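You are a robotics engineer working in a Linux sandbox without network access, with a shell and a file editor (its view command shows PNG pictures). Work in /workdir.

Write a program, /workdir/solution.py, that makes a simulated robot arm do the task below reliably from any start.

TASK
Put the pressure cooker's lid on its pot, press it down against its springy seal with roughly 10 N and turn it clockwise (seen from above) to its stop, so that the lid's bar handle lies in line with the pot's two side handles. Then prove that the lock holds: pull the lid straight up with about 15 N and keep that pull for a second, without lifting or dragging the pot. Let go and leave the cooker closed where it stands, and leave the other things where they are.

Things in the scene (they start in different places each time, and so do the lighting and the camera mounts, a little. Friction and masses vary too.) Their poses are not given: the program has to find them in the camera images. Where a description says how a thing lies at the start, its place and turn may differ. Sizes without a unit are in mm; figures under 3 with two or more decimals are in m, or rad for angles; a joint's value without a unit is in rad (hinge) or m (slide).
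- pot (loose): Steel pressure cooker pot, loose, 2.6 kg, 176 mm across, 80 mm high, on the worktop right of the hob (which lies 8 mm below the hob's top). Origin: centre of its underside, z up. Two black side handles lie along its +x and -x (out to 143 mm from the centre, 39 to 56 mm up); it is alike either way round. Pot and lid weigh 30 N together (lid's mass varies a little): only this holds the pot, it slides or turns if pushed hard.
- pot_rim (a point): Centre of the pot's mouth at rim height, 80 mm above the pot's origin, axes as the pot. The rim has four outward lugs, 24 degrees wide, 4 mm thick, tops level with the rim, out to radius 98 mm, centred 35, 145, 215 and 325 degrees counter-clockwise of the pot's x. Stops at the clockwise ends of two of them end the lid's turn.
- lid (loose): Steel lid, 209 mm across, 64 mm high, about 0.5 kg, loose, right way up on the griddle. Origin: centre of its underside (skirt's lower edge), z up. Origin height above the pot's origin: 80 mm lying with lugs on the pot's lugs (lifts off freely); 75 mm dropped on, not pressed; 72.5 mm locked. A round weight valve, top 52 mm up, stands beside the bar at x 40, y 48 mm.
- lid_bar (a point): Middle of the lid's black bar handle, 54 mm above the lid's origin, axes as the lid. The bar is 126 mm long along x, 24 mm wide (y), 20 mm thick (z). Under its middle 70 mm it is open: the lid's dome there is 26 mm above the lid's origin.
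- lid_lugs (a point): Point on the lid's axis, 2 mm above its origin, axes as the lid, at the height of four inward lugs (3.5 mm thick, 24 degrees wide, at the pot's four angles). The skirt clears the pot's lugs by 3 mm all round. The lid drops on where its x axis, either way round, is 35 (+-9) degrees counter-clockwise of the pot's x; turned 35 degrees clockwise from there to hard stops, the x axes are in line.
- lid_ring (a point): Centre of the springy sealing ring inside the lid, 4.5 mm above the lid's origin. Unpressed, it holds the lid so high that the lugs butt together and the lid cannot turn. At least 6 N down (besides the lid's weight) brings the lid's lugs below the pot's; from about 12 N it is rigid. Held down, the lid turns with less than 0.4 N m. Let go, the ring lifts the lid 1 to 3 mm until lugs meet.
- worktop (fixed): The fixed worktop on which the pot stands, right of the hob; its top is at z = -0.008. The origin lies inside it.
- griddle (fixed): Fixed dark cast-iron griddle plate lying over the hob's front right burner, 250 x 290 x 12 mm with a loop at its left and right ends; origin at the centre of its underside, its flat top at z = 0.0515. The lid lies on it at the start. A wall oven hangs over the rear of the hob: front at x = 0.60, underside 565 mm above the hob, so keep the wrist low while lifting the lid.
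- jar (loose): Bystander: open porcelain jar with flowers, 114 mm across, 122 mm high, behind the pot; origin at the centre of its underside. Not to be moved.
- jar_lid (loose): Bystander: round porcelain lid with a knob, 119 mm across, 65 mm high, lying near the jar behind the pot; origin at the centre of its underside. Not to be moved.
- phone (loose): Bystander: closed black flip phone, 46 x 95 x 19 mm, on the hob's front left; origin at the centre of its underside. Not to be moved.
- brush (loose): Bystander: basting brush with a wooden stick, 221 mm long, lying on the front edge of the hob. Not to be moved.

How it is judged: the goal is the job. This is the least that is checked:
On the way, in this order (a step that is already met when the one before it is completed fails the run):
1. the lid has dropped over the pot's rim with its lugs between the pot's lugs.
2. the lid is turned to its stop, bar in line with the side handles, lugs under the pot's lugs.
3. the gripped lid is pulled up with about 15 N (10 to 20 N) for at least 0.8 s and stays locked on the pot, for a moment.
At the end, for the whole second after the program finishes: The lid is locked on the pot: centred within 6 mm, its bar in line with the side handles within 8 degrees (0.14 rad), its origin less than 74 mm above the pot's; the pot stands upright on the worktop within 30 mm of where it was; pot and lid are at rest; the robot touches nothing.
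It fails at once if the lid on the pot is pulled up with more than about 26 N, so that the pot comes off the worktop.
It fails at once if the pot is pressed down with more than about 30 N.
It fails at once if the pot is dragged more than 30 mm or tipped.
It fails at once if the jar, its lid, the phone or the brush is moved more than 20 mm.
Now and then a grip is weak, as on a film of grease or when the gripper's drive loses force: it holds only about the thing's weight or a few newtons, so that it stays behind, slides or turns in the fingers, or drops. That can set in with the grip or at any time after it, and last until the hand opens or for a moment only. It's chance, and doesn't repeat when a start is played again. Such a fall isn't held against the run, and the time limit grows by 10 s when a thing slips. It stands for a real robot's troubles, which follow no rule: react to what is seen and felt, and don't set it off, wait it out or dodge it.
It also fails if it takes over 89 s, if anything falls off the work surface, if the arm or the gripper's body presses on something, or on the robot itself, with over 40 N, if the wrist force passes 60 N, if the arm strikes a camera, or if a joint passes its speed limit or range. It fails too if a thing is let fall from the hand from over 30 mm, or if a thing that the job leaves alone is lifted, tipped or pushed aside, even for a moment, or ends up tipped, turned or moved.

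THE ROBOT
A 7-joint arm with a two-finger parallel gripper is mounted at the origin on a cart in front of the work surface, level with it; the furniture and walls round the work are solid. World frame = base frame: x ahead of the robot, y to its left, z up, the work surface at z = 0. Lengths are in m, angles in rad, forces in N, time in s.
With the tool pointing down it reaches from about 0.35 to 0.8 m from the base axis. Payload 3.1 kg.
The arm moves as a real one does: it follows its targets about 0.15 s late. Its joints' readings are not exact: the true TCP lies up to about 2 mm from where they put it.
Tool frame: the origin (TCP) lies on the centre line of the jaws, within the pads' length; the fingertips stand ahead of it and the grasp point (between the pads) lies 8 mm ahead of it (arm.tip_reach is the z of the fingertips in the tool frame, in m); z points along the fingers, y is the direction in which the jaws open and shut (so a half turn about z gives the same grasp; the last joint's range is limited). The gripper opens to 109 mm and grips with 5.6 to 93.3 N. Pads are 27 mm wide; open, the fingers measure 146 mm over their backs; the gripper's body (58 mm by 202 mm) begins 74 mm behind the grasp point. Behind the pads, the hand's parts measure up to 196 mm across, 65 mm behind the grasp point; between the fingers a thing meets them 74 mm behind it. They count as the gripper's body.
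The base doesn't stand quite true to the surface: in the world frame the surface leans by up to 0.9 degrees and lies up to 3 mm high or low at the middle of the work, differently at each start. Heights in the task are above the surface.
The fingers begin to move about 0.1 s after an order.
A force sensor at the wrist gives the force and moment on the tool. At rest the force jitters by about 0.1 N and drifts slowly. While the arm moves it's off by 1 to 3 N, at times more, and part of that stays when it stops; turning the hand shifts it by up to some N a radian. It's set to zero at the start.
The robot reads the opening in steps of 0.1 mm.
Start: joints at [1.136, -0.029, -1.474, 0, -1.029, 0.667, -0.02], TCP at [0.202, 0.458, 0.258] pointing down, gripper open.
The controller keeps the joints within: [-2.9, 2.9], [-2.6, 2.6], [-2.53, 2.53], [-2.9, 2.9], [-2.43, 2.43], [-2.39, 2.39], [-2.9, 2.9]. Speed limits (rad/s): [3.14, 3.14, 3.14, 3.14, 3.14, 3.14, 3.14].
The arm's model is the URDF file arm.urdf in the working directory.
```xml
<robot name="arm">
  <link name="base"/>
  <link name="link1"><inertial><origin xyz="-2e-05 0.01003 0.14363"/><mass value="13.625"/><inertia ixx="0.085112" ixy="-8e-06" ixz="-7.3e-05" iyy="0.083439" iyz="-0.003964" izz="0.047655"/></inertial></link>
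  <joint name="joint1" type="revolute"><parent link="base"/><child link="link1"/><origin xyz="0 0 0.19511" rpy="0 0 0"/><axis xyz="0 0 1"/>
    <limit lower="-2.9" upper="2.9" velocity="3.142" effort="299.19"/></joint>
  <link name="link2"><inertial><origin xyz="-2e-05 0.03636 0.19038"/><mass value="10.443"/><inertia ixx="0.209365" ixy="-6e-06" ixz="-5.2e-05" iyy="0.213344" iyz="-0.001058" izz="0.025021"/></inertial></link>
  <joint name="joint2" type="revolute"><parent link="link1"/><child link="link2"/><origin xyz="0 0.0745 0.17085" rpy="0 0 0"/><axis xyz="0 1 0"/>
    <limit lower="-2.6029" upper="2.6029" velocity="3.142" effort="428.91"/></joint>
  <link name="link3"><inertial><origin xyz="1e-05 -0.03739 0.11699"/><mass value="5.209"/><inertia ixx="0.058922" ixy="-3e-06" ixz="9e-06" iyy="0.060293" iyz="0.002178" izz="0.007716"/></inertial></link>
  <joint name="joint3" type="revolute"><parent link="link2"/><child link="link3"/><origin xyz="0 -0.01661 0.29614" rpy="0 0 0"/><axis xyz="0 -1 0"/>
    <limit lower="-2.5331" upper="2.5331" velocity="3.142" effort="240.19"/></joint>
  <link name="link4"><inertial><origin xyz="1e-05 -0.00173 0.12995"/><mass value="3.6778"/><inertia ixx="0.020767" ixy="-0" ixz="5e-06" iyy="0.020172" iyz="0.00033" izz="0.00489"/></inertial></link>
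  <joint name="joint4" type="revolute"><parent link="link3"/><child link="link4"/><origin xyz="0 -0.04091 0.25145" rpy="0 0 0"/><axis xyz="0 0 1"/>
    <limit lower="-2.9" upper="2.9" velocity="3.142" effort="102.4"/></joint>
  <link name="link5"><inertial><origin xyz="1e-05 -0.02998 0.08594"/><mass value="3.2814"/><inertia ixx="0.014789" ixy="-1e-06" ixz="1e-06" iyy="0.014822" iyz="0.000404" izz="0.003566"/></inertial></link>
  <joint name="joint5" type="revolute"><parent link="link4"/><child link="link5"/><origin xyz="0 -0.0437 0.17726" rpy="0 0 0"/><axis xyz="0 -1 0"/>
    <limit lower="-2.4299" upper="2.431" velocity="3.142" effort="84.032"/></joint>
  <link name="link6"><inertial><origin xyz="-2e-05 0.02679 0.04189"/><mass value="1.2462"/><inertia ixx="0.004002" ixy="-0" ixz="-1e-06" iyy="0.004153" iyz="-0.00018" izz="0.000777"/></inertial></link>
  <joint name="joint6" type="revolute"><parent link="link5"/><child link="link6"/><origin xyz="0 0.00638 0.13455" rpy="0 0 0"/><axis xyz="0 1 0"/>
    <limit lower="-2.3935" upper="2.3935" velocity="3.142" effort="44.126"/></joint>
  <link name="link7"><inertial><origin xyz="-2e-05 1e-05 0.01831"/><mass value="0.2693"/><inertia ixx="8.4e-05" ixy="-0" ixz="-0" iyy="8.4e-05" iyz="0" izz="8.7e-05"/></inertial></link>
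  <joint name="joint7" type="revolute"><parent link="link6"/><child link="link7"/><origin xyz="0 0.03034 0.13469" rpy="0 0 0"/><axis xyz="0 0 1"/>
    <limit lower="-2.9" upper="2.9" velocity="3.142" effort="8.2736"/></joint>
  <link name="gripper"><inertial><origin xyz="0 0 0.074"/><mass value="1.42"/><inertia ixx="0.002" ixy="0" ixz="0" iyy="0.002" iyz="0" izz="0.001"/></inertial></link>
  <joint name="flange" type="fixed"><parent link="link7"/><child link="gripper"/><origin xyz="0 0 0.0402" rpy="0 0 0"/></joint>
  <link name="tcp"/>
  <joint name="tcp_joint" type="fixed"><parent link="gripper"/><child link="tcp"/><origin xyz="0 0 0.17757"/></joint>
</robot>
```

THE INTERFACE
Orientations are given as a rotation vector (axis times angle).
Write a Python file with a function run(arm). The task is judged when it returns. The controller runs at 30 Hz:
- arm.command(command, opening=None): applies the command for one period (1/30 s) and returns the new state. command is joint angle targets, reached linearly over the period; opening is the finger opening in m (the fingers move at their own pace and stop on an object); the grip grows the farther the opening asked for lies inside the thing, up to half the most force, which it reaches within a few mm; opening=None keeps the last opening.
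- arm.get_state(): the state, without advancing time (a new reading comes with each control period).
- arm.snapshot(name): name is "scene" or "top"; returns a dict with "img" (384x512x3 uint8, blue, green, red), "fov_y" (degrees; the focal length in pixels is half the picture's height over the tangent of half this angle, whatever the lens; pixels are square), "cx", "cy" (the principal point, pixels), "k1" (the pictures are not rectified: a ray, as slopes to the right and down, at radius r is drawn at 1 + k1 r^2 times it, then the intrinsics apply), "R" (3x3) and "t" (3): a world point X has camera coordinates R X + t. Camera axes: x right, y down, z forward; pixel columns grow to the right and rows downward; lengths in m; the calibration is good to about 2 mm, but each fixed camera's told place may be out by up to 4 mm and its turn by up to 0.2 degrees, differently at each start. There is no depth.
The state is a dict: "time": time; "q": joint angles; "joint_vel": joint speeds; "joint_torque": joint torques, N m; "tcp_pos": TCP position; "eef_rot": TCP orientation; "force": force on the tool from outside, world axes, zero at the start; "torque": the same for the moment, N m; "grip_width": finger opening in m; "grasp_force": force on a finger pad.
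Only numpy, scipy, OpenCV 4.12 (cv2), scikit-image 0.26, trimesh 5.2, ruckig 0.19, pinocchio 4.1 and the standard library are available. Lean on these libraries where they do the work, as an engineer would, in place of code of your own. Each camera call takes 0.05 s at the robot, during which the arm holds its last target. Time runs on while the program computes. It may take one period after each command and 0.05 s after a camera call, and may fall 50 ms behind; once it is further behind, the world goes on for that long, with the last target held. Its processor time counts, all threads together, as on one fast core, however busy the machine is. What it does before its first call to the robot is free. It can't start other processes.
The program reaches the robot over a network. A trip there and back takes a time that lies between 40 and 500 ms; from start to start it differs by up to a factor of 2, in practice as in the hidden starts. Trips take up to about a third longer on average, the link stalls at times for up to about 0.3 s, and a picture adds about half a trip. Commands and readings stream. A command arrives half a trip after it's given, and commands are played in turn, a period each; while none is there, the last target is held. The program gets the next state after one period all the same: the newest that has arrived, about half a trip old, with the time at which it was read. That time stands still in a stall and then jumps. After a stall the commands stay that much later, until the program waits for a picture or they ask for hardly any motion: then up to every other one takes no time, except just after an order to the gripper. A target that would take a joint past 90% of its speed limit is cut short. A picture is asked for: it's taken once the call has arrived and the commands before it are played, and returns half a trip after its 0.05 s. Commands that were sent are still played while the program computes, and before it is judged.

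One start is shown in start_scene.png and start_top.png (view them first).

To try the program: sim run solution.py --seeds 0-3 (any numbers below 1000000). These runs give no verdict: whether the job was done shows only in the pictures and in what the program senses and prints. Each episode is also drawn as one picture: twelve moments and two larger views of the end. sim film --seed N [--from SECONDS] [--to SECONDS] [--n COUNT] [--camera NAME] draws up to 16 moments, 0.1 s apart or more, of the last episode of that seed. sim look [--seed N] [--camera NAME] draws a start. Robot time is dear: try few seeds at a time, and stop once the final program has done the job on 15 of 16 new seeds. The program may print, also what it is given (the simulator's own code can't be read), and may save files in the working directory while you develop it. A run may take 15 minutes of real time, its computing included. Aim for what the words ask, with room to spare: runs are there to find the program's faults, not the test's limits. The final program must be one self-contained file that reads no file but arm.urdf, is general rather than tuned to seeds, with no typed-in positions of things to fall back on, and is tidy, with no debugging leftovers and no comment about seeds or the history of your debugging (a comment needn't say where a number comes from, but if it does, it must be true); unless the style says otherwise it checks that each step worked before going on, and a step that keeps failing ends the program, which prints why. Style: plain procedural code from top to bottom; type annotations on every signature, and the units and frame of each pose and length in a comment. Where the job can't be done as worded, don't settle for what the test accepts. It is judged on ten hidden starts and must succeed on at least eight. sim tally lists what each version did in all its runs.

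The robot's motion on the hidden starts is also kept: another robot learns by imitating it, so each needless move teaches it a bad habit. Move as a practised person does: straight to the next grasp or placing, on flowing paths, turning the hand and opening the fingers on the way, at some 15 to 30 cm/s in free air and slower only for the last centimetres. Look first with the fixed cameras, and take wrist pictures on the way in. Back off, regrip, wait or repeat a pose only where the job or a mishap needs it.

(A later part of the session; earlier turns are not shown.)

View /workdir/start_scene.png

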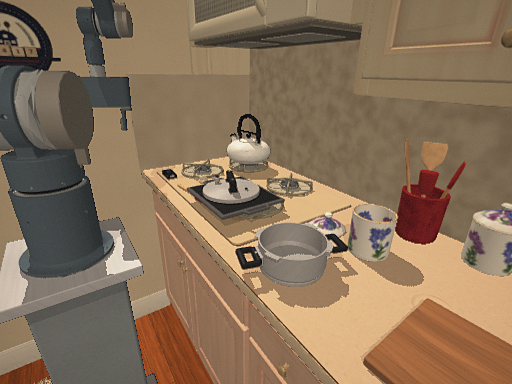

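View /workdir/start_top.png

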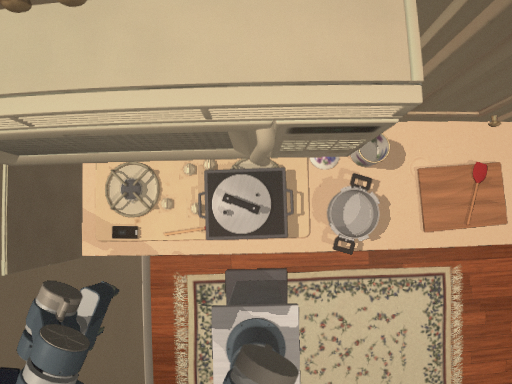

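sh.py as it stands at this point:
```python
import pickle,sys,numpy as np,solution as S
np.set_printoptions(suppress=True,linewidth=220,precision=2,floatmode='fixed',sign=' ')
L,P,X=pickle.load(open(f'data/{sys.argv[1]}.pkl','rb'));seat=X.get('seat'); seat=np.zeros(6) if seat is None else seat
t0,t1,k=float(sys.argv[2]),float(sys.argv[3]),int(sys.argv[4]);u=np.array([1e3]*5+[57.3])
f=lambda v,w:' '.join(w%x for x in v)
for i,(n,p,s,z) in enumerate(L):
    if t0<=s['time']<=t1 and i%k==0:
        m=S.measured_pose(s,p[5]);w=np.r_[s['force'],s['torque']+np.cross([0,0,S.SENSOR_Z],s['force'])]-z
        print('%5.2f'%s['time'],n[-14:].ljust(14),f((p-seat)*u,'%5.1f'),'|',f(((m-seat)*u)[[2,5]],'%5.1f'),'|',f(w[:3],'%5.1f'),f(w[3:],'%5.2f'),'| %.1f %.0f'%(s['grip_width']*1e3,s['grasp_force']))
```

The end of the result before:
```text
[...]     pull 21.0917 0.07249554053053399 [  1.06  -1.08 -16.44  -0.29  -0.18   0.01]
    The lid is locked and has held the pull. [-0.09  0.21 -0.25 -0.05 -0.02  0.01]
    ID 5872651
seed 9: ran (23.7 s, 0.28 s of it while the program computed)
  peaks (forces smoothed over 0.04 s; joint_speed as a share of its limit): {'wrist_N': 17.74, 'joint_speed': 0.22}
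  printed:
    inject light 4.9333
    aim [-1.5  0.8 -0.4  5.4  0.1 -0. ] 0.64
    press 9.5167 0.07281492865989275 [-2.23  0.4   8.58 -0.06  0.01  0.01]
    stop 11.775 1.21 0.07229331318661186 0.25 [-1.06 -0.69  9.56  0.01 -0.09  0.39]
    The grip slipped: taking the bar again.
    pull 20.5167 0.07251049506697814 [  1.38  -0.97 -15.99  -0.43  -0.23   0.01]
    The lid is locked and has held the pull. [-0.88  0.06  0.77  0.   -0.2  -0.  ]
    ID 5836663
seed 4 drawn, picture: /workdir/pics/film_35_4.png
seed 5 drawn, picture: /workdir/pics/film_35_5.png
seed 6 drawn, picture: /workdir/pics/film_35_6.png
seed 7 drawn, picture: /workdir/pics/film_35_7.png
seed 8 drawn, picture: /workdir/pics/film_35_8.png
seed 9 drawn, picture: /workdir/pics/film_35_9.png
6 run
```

```bash
cd /workdir; python sh.py sl5 8 19.2 5 | cut -c1-125; echo; python sh.py sl6 13.5 24 5| cut -c1-125
```

```text
 8.10 step<glide      -0.2   0.1  98.3   0.0  -0.0  35.0 |  99.4  35.0 |   0.0   0.2  -4.9 -0.04 -0.02 -0.00 | 23.8 47
 8.36 step<glide      -0.1   0.0  90.4   0.0  -0.0  35.0 |  99.4  35.0 |  -0.0   0.2  -4.8 -0.06 -0.02  0.02 | 23.8 47
 8.53 step<glide      -0.0   0.0  82.4   0.0  -0.0  35.0 |  98.4  35.0 |  -0.0   0.2  -4.3 -0.04 -0.03 -0.01 | 23.8 47
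 8.68 step<push_down   0.0   0.0  81.4  -0.0   0.0  35.0 |  91.6  35.0 |   0.7   0.1  -4.6 -0.05  0.14 -0.01 | 23.8 47
 8.86 step<push_down   0.0   0.0  80.6  -0.1   0.3  35.0 |  81.7  35.0 |  -0.2   0.1  -5.4 -0.03 -0.04 -0.01 | 23.8 47
 9.02 step<push_down   0.0   0.0  78.6  -0.1   0.3  35.0 |  81.4  35.0 |  -0.3   0.0  -4.4 -0.04 -0.09 -0.01 | 23.8 47
 9.19 step<push_down   0.0   0.0  76.7  -0.1   0.3  35.0 |  80.1  35.0 |   0.1   0.1  -4.3 -0.03 -0.01  0.03 | 23.8 47
 9.28 step<push_down   0.0   0.0  75.2  -0.1   0.3  35.0 |  78.6  35.0 |  -0.2   0.1  -4.5 -0.03 -0.07  0.01 | 23.8 47
 9.53 step<push_down   0.0   0.0  74.0  -0.1   0.3  35.0 |  76.1  35.0 |  -0.2  -0.1  -2.2  0.06 -0.09 -0.00 | 23.8 47
 9.70 step<push_down   0.0   0.0  72.3  -0.1   0.3  35.0 |  75.9  35.0 |  -0.4   0.5  -0.3  0.10  0.08  0.01 | 23.8 47
 9.85 step<push_down   0.0   0.0  71.1   0.1   0.5  35.0 |  74.6  35.0 |  -0.6   0.8   2.7  0.09  0.07  0.01 | 23.8 47
10.03 step<push_down   0.0   0.0  70.3   0.1   0.5  35.0 |  73.1  35.0 |  -1.1   1.4   5.8  0.08 -0.01 -0.02 | 23.8 47
10.19 step<push_down   0.0   0.0  69.7   0.1   0.5  35.0 |  71.8  35.0 |  -0.5   1.5   5.5  0.02  0.09  0.01 | 23.7 47
10.35 step<push_down   0.0   0.0  69.1   0.1   0.5  35.0 |  71.1  35.0 |  -0.7   1.6   5.6  0.03  0.04  0.01 | 23.7 47
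10.52 step<push_down   0.0   0.0  68.5   0.1   0.5  35.0 |  70.5  35.0 |  -0.9   1.9   5.5 -0.03  0.02  0.01 | 23.7 47
10.68 step<push_down  -0.0   0.0  67.9   0.1   0.5  35.0 |  69.9  35.0 |  -0.9   1.8   5.5 -0.01  0.02 -0.01 | 23.7 47
10.86 step<push_down  -0.0   0.0  67.3   0.1   0.5  35.0 |  69.3  35.0 |  -0.8   1.9   5.7 -0.03  0.06  0.01 | 23.7 47
11.03 step<push_down  -0.0   0.0  66.8   0.1   0.5  35.0 |  68.7  35.0 |  -0.9   1.8   6.0 -0.03  0.01  0.01 | 23.7 47
11.19 step<push_down  -0.0   0.0  66.2   0.1   0.5  35.0 |  68.1  35.0 |  -0.7   1.7   5.7  0.00  0.06 -0.03 | 23.7 47
11.35 step<push_down  -0.0   0.0  65.6   0.1   0.5  35.0 |  67.6  35.0 |  -0.6   1.7   5.6  0.01  0.08  0.00 | 23.7 47
11.52 step<push_down  -0.0   0.0  65.1   0.1   0.5  35.0 |  67.0  35.0 |  -0.8   1.9   5.6 -0.03  0.01  0.01 | 23.7 47
11.68 step<push_down  -0.0   0.0  64.5   0.1   0.5  35.0 |  66.4  35.0 |  -0.8   1.8   5.9 -0.00  0.03  0.02 | 23.7 47
11.86 step<push_down  -0.0   0.0  63.9   0.1   0.5  35.0 |  65.8  35.0 |  -1.3   1.7   5.7  0.02 -0.06  0.01 | 23.6 47
12.03 p<open_fingers  -0.0   0.0  63.6   0.1   0.5  35.0 |  65.2  35.0 |  -1.0   1.8   5.9 -0.02  0.00  0.00 | 23.6 47
12.18 p<open_fingers  -0.0   0.0  63.6   0.1   0.5  35.0 |  64.7  35.0 |  -0.9   1.7   5.8  0.01  0.02 -0.01 | 23.6 47
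12.36 step<glide      -0.0   0.0  63.6   0.1   0.5  35.0 |  63.2  35.0 |  -0.1   0.0  -0.2 -0.02 -0.02 -0.00 | 45.5 0
12.53 step<glide      -0.0   0.0  67.1   0.1   0.3  35.0 |  63.3  35.0 |  -0.2  -0.2  -0.2  0.05 -0.01 -0.01 | 59.6 0
12.69 step<glide      -0.0   0.0  73.8   0.0   0.0  35.0 |  63.3  35.0 |   0.2  -0.5   0.1  0.07  0.01  0.01 | 60.0 0
12.86 step<settle     -0.0   0.0  75.0  -0.0   0.0  35.0 |  66.5  35.0 |  -0.1   0.5  -0.9 -0.09  0.01  0.01 | 60.0 0
13.03 step<settle     -0.0   0.0  75.0  -0.0   0.0  35.0 |  75.0  35.0 |  -0.3  -0.2   0.7  0.02 -0.09  0.00 | 60.0 0
13.18 p<mean_reading  -0.0   0.0  75.0  -0.0   0.0  35.0 |  74.8  35.0 |  -0.3  -0.1  -0.9  0.02 -0.06 -0.01 | 60.0 0
13.33 <close_fingers  -0.0   0.0  75.0  -0.0   0.0  35.0 |  75.2  35.0 |   0.6  -0.1   0.6  0.01  0.11  0.01 | 57.7 0
13.53 <close_fingers  -0.0   0.0  75.0  -0.0   0.0  35.0 |  75.2  35.0 |   2.9  -4.6  -1.2  1.69  0.92 -0.03 | 23.8 43
13.68 step<push_down  -0.0   0.0  74.2   0.2   0.1  35.0 |  75.2  35.0 |   0.7  -0.8   0.6  0.18  0.12 -0.00 | 23.7 47
13.86 step<push_down  -0.0   0.0  73.0   0.6   0.4  35.0 |  75.1  35.0 |   0.5  -1.2   0.4  0.16  0.12  0.00 | 23.7 47
14.03 step<push_down  -0.0   0.0  71.8   0.9   0.7  35.0 |  74.7  35.0 |  -0.3  -1.0   1.7  0.12  0.11  0.03 | 23.7 47
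14.19 step<push_down  -0.0   0.0  70.8   1.0   0.7  35.0 |  73.4  35.0 |  -1.5  -0.4   5.2  0.01  0.04  0.04 | 23.7 47
14.36 step<push_down  -0.0   0.0  70.3   1.1   0.8  35.0 |  72.1  35.0 |  -0.4   0.2   6.1  0.08  0.11  0.00 | 23.7 47
14.53 step<push_down  -0.0   0.0  69.7   1.1   0.9  35.0 |  71.5  35.0 |  -0.5   0.6   6.3  0.05  0.06  0.03 | 23.7 47
14.68 step<push_down  -0.0   0.0  69.3   1.1   0.9  35.0 |  71.0  35.0 |  -0.5   0.8   6.4  0.05  0.05  0.02 | 23.7 47
14.86 step<push_down  -0.0   0.0  68.8   1.1   0.9  35.0 |  70.4  35.0 |  -0.5   0.7   6.4  0.06  0.04  0.02 | 23.7 47
15.03 step<push_down  -0.0   0.0  68.3   1.1   0.9  35.0 |  69.9  35.0 |  -0.5   1.0   6.7 -0.00  0.03 -0.00 | 23.7 47
15.19 step<push_down  -0.0   0.0  67.9   1.1   0.9  35.0 |  69.5  35.0 |  -1.0   1.0   6.6  0.01 -0.07  0.02 | 23.7 47
15.26 step<push_down  -0.0   0.0  67.6   1.1   0.9  35.0 |  69.3  35.0 |  -0.9   0.9   6.5  0.01 -0.06  0.01 | 23.7 47
15.53 step<push_down  -0.0   0.0  67.2   1.1   0.9  35.0 |  68.7  35.0 |  -0.7   1.0   6.4  0.01 -0.03  0.01 | 23.7 47
15.68 step<push_down  -0.0   0.0  66.7   1.1   0.9  35.0 |  68.4  35.0 |  -0.6   0.9   6.4  0.04 -0.00  0.01 | 23.7 47
15.85 step<push_down  -0.0   0.0  66.2   1.1   0.9  35.0 |  68.0  35.0 |  -0.4   0.9   6.4  0.03  0.05  0.00 | 23.7 47
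16.02 step<push_down  -0.0   0.0  65.8   1.1   0.9  35.0 |  67.4  35.0 |  -0.7   1.0   6.5  0.04 -0.00  0.01 | 23.7 47
16.17 step<push_down  -0.0   0.0  65.3   1.1   0.9  35.0 |  67.0  35.0 |  -0.6   0.9   6.4  0.04  0.01  0.02 | 23.7 47
16.36 step<push_down  -0.0   0.0  64.8   1.1   0.9  35.0 |  66.5  35.0 |  -0.5   1.0   6.5  0.02  0.03  0.01 | 23.7 47
16.51 step<push_down  -0.0   0.0  64.3   1.1   0.9  35.0 |  66.1  35.0 |  -0.3   1.0   6.5  0.02  0.06  0.02 | 23.6 47
16.69 step<push_down  -0.0   0.0  63.8   1.1   0.9  35.0 |  65.5  35.0 |  -0.3   1.2   6.5 -0.02  0.05  0.01 | 23.6 47
16.85 p<open_fingers  -0.0   0.0  63.8   1.1   0.9  35.0 |  65.1  35.0 |  -0.5   0.9   6.6  0.02  0.02  0.02 | 23.6 47
17.00 p<open_fingers  -0.0   0.0  63.8   1.1   0.9  35.0 |  64.4  35.0 |   1.3  -0.7   1.6  0.07  0.20  0.01 | 26.9 0
17.19 step<glide      -0.0   0.0  64.9   1.0   0.8  35.0 |  63.3  35.0 |   0.2  -0.2   0.7  0.01  0.07  0.00 | 57.2 0
17.33 step<glide      -0.0   0.0  71.6   0.3   0.3  35.0 |  63.2  35.0 |   0.1   0.0   0.7  0.01  0.03  0.01 | 59.9 0
17.52 step<glide      -0.0   0.0  75.0   0.0   0.0  35.0 |  64.4  35.0 |  -0.0   0.0   0.1  0.03  0.03  0.00 | 60.0 0
17.69 step<settle     -0.0   0.0  75.0  -0.0   0.0  35.0 |  73.5  35.0 |   0.3  -0.2   0.6  0.03  0.03  0.00 | 60.0 0
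17.86 p<mean_reading  -0.0   0.0  75.0  -0.0   0.0  35.0 |  75.1  35.0 |   0.1  -0.5  -0.1  0.14  0.02  0.01 | 60.0 0
18.02 <close_fingers  -0.0   0.0  75.0  -0.0   0.0  35.0 |  75.3  35.0 |   0.6   0.1   0.4 -0.02  0.12  0.00 | 47.5 0
18.19 <close_fingers  -0.0   0.0  75.0  -0.0   0.0  35.0 |  75.1  35.0 |  -0.0   0.1   0.1  0.10  0.05 -0.01 | 23.7 47
18.36 step<push_down  -0.0   0.0  73.9   0.1   0.0  35.0 |  75.1  35.0 |  -0.1  -0.0  -0.1  0.08  0.05  0.02 | 23.7 47
18.52 step<push_down  -0.0   0.0  72.6   0.2   0.1  35.0 |  75.0  35.0 |   0.2  -0.1  -0.0  0.12  0.12  0.01 | 23.7 47
18.68 step<push_down  -0.0   0.0  71.3   0.3   0.2  35.0 |  74.4  35.0 |  -1.1   0.7   1.7  0.10  0.02  0.01 | 23.7 47
18.86 step<push_down  -0.0   0.0  70.4   0.4   0.3  35.0 |  72.9  35.0 |  -1.5   1.3   5.4  0.08  0.03 -0.00 | 23.7 47
19.02 step<push_down  -0.0   0.0  69.9   0.4   0.3  35.0 |  71.9  35.0 |  -1.9   1.9   8.0  0.05  0.04  0.01 | 23.7 47
19.18 step<push_down  -0.1   0.1  69.8   0.5   0.4  34.8 |  71.5  35.0 |  -2.1   1.8   9.0  0.11  0.05 -0.01 | 23.7 47

13.51 step<pull_up     2.7  -1.9  73.9   1.6  -3.2   0.3 |  72.5   0.3 |   0.6  -2.1   0.3  0.04  0.23  0.07 | 23.8 47
13.68 step<pull_up     2.8  -2.0  73.8   1.7  -3.0   0.3 |  72.5   0.3 |   1.4  -3.0  -3.3  0.07  0.21  0.05 | 23.8 47
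13.87 step<pull_up     2.8  -2.0  73.7   1.9  -2.8   0.3 |  72.5   0.3 |   1.6  -3.1  -7.3  0.06  0.22  0.04 | 23.8 47
14.03 step<pull_up     2.8  -2.1  73.2   2.0  -2.6   0.3 |  72.5   0.3 |   2.1  -3.5 -11.4 -0.01  0.19  0.01 | 23.8 47
14.18 step<pull_up     2.7  -1.9  72.9   2.5  -2.1   0.3 |  72.5   0.3 |   2.2  -3.0 -13.1 -0.09  0.15 -0.02 | 23.8 47
14.35 step<pull_up     2.1  -1.4  73.9   3.6  -0.8   0.2 |  74.1   0.2 |  -0.8  -0.6  -5.4  0.04  0.03 -0.07 | 24.0 8
14.52 step<pull_up     2.0  -1.3  75.5   3.7  -0.7   0.2 |  74.3   0.2 |  -0.2  -0.5  -5.4 -0.01  0.04 -0.08 | 24.0 8
14.59 step<pull_up     2.1  -1.4  75.4   3.7  -0.7   0.2 |  74.3   0.2 |   0.5  -1.2  -7.0 -0.01  0.07 -0.08 | 24.0 8
14.86 step<pull_up     2.0  -1.4  75.7   4.2  -0.2   0.2 |  75.3   0.2 |   0.4  -1.4  -6.0  0.06  0.05 -0.07 | 24.0 8
15.03 step<pull_up     2.0  -1.3  76.6   4.2  -0.2   0.2 |  75.3   0.2 |   0.6  -0.9  -5.7  0.05  0.09 -0.05 | 24.0 8
15.19 step<pull_up     2.0  -1.3  76.5   4.2  -0.2   0.2 |  75.4   0.2 |   0.9  -1.2  -6.6  0.04  0.07 -0.08 | 24.0 8
15.35 step<pull_up     1.9  -1.3  77.5   4.5   0.3   0.2 |  76.2   0.2 |   0.1  -0.9  -5.3  0.07  0.04 -0.07 | 24.0 8
15.53 step<pull_up     1.9  -1.3  77.5   4.7   0.4   0.2 |  76.5   0.2 |   0.4  -1.4  -6.3  0.09  0.04 -0.06 | 24.0 8
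15.69 step<pull_up     1.8  -1.2  78.4   4.9   0.7   0.2 |  77.2   0.2 |   0.4  -0.5  -6.2  0.04  0.01 -0.05 | 24.0 8
15.86 step<pull_up     1.8  -1.2  78.9   5.2   0.9   0.2 |  77.9   0.2 |   0.6  -0.5  -6.5  0.05  0.08 -0.05 | 24.0 8
16.03 step<pull_up     1.8  -1.1  79.7   5.2   1.0   0.2 |  78.6   0.2 |   0.4  -0.5  -6.2  0.05  0.05 -0.06 | 24.0 8
16.19 step<pull_up     1.7  -1.1  78.0   5.3   1.1   0.2 |  79.3   0.2 |   0.2  -0.7  -6.1  0.13  0.01 -0.05 | 24.0 7
16.37 p<open_fingers   1.7  -1.2  78.2   5.4   1.1   0.2 |  79.6   0.2 |  -0.3  -0.2  -4.8  0.09  0.01 -0.03 | 24.0 7
16.52 p<open_fingers   1.7  -1.2  78.2   5.4   1.1   0.2 |  81.0   0.2 |   0.5  -1.0   1.0  0.16  0.07 -0.02 | 35.0 0
16.69 step<glide       1.7  -1.2  77.1   4.3   0.9   0.2 |  79.7   0.2 |   0.2  -0.8  -0.3  0.17  0.08 -0.03 | 58.4 0
16.87 step<glide       1.7  -1.2  73.0   0.4   0.1   0.2 |  78.9   0.1 |  -0.1  -0.7   0.5  0.12 -0.01 -0.04 | 60.0 0
17.02 step<settle      1.7  -1.2  72.5  -0.0   0.0   0.2 |  75.0   0.1 |  -0.3  -2.0  -0.1  0.40 -0.08 -0.03 | 60.0 0
17.05 step<settle      1.7  -1.2  72.5  -0.0   0.0   0.2 |  74.1   0.1 |  -0.4  -1.7  -0.1  0.33 -0.09 -0.03 | 60.0 0
17.36 p<mean_reading   1.7  -1.2  72.5  -0.0   0.0   0.2 |  71.9   0.2 |  -0.4  -0.5   0.1  0.07 -0.10 -0.01 | 60.0 0
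17.51 <close_fingers   1.7  -1.2  72.5  -0.0   0.0   0.2 |  72.1   0.2 |   0.5  -0.1   0.0  0.03  0.12 -0.00 | 54.5 0
17.68 <close_fingers   1.7  -1.2  72.5  -0.0   0.0   0.2 |  72.4   0.2 |  -0.0  -0.5  -2.3  0.10  0.04 -0.00 | 23.8 47
17.86 step<pull_up     1.8  -1.3  73.5  -0.1  -0.1   0.2 |  72.4   0.2 |   0.3  -0.6  -0.7  0.13  0.08 -0.00 | 23.8 47
18.02 step<pull_up     1.8  -1.4  73.7  -0.2  -0.1   0.2 |  72.4   0.2 |   0.3  -0.6  -1.4  0.09  0.08 -0.02 | 23.8 29
18.19 step<pull_up     1.8  -1.4  73.8  -0.1  -0.1   0.2 |  72.7   0.2 |   0.3  -1.1  -2.6  0.10  0.06  0.02 | 23.8 29
18.37 step<pull_up     1.6  -1.3  74.5  -0.0   0.2   0.2 |  73.3   0.2 |  -0.3  -0.7  -2.6  0.06  0.01 -0.01 | 23.8 29
18.52 step<pull_up     1.6  -1.3  75.1  -0.0   0.2   0.2 |  74.1   0.2 |   0.1  -0.4  -2.4  0.01  0.06 -0.01 | 23.8 29
18.70 step<pull_up     1.6  -1.3  75.9   0.0   0.2   0.2 |  74.7   0.2 |   0.2  -0.9  -2.6  0.11  0.05  0.01 | 23.8 29
18.86 step<pull_up     1.6  -1.3  76.7   0.0   0.2   0.2 |  75.6   0.2 |  -0.2  -0.9  -2.7  0.13  0.01 -0.00 | 23.8 29
19.02 step<pull_up     1.7  -1.3  77.4   0.1   0.2   0.2 |  76.2   0.2 |  -0.0  -0.7  -2.7  0.08  0.03 -0.01 | 23.8 29
19.20 step<pull_up     1.7  -1.3  78.2   0.1   0.2   0.2 |  77.2   0.2 |   0.0  -0.4  -2.6  0.06  0.04  0.00 | 23.8 29
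19.36 step<pull_up     1.8  -1.3  78.9   0.1   0.3   0.2 |  77.8   0.2 |   0.4  -0.5  -2.6  0.06  0.10 -0.01 | 23.8 29
19.52 p<open_fingers   1.7  -1.3  79.7   0.1   0.3   0.2 |  78.6   0.2 |   0.2  -0.4  -2.5  0.05  0.06 -0.00 | 23.8 29
19.69 p<open_fingers   1.7  -1.3  79.7   0.1   0.3   0.2 |  79.4   0.2 |   0.3  -0.4  -2.4  0.06  0.08  0.01 | 23.8 29
19.86 step<glide       1.7  -1.3  79.7   0.1   0.3   0.2 |  80.6   0.2 |   0.5  -0.3   0.2  0.09  0.12 -0.01 | 49.0 0
20.02 step<glide       1.7  -1.3  76.6   0.1   0.2   0.2 |  80.4   0.2 |   0.3  -0.1   0.4  0.03  0.07  0.00 | 59.7 0
20.15 step<glide       1.7  -1.3  72.6   0.0   0.0   0.2 |  80.3   0.2 |   0.4   0.2   0.5 -0.02  0.10  0.00 | 60.0 0
20.36 step<settle      1.7  -1.3  72.5  -0.0  -0.0   0.2 |  75.4   0.2 |  -0.2  -0.4  -0.8  0.08 -0.04 -0.01 | 60.0 0
20.52 p<mean_reading   1.7  -1.3  72.5  -0.0  -0.0   0.2 |  73.4   0.2 |   0.0  -0.6   0.6  0.14  0.01 -0.01 | 60.0 0
20.70 <close_fingers   1.7  -1.3  72.5  -0.0  -0.0   0.2 |  72.7   0.2 |  -0.1  -0.1  -0.4  0.03 -0.01 -0.00 | 58.5 0
20.86 <close_fingers   1.7  -1.3  72.5  -0.0  -0.0   0.2 |  72.6   0.2 |   0.1  -0.1  -0.3  0.02  0.02 -0.01 | 31.5 0
21.02 step<pull_up     1.8  -1.3  72.8  -0.1  -0.0   0.2 |  72.6   0.2 |  -0.1  -0.1  -0.3  0.04  0.00  0.01 | 23.8 47
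21.19 step<pull_up     1.8  -1.3  73.9  -0.1  -0.0   0.2 |  72.6   0.2 |   0.0  -0.3  -0.3  0.05  0.03  0.01 | 24.0 16
21.37 step<pull_up     1.8  -1.3  73.9  -0.1  -0.0   0.2 |  72.6   0.2 |   0.1  -0.4  -0.2  0.03 -0.01  0.00 | 24.0 16
21.52 step<pull_up     1.8  -1.4  74.0   0.1   0.3   0.2 |  72.8   0.2 |   0.5  -0.9  -1.3 -0.01  0.01  0.01 | 24.0 16
21.70 step<pull_up     1.4  -1.2  74.3   0.5   1.1   0.2 |  73.1   0.2 |  -0.2  -0.9  -1.8 -0.02 -0.01 -0.01 | 24.0 16
21.87 step<pull_up     1.3  -1.2  74.8   0.8   1.4   0.2 |  73.6   0.2 |  -0.1  -1.3  -1.7  0.03  0.04  0.01 | 24.0 16
22.03 step<pull_up     1.1  -1.2  75.2   1.0   1.8   0.2 |  74.0   0.2 |  -0.2  -1.3  -2.1 -0.00  0.03 -0.00 | 24.0 16
22.19 step<pull_up     1.1  -1.2  75.9   1.0   1.8   0.2 |  74.8   0.2 |  -0.5  -0.9  -1.7 -0.04 -0.02 -0.01 | 24.0 16
22.36 step<pull_up     1.1  -1.1  76.6   1.0   1.8   0.2 |  75.5   0.2 |  -0.7  -1.2  -2.0  0.00 -0.08 -0.01 | 24.0 16
22.52 step<pull_up     1.2  -1.1  77.4   1.0   1.8   0.2 |  76.3   0.2 |  -0.7  -0.8  -2.0 -0.06 -0.04 -0.01 | 24.0 16
22.69 step<pull_up     1.1  -1.1  78.2   1.0   1.8   0.2 |  77.0   0.2 |  -0.3  -0.2  -2.6 -0.12  0.01 -0.01 | 24.0 16
22.87 step<pull_up     1.2  -1.0  78.9   1.1   1.8   0.2 |  77.7   0.2 |  -0.2   0.0  -2.2 -0.12 -0.01 -0.00 | 24.0 16
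23.03 step<pull_up     1.1  -1.0  79.6   1.1   1.8   0.2 |  78.5   0.2 |  -0.3  -0.5  -1.9 -0.02 -0.02 -0.01 | 24.0 16
23.19 p<open_fingers   1.1  -1.0  79.6   1.1   1.8   0.2 |  79.2   0.2 |  -0.1  -0.7  -2.2  0.05  0.02 -0.02 | 24.0 16
23.36 p<open_fingers   1.1  -1.0  79.6   1.1   1.8   0.2 |  80.1   0.2 |  -0.0  -0.3  -0.3  0.06 -0.00 -0.02 | 41.0 0
23.52 step<glide       1.1  -1.0  77.6   0.8   1.3   0.2 |  79.9   0.2 |  -0.2  -0.1  -0.5  0.00 -0.04 -0.00 | 59.2 0
23.70 step<glide       1.1  -1.0  73.0   0.1   0.1   0.2 |  79.8   0.2 |  -0.3  -0.0  -0.2  0.02 -0.04 -0.02 | 60.0 0
23.86 step<settle      1.1  -1.0  72.5   0.0   0.0   0.2 |  76.5   0.2 |  -0.4   0.4  -0.3 -0.08 -0.09  0.00 | 60.0 0
```

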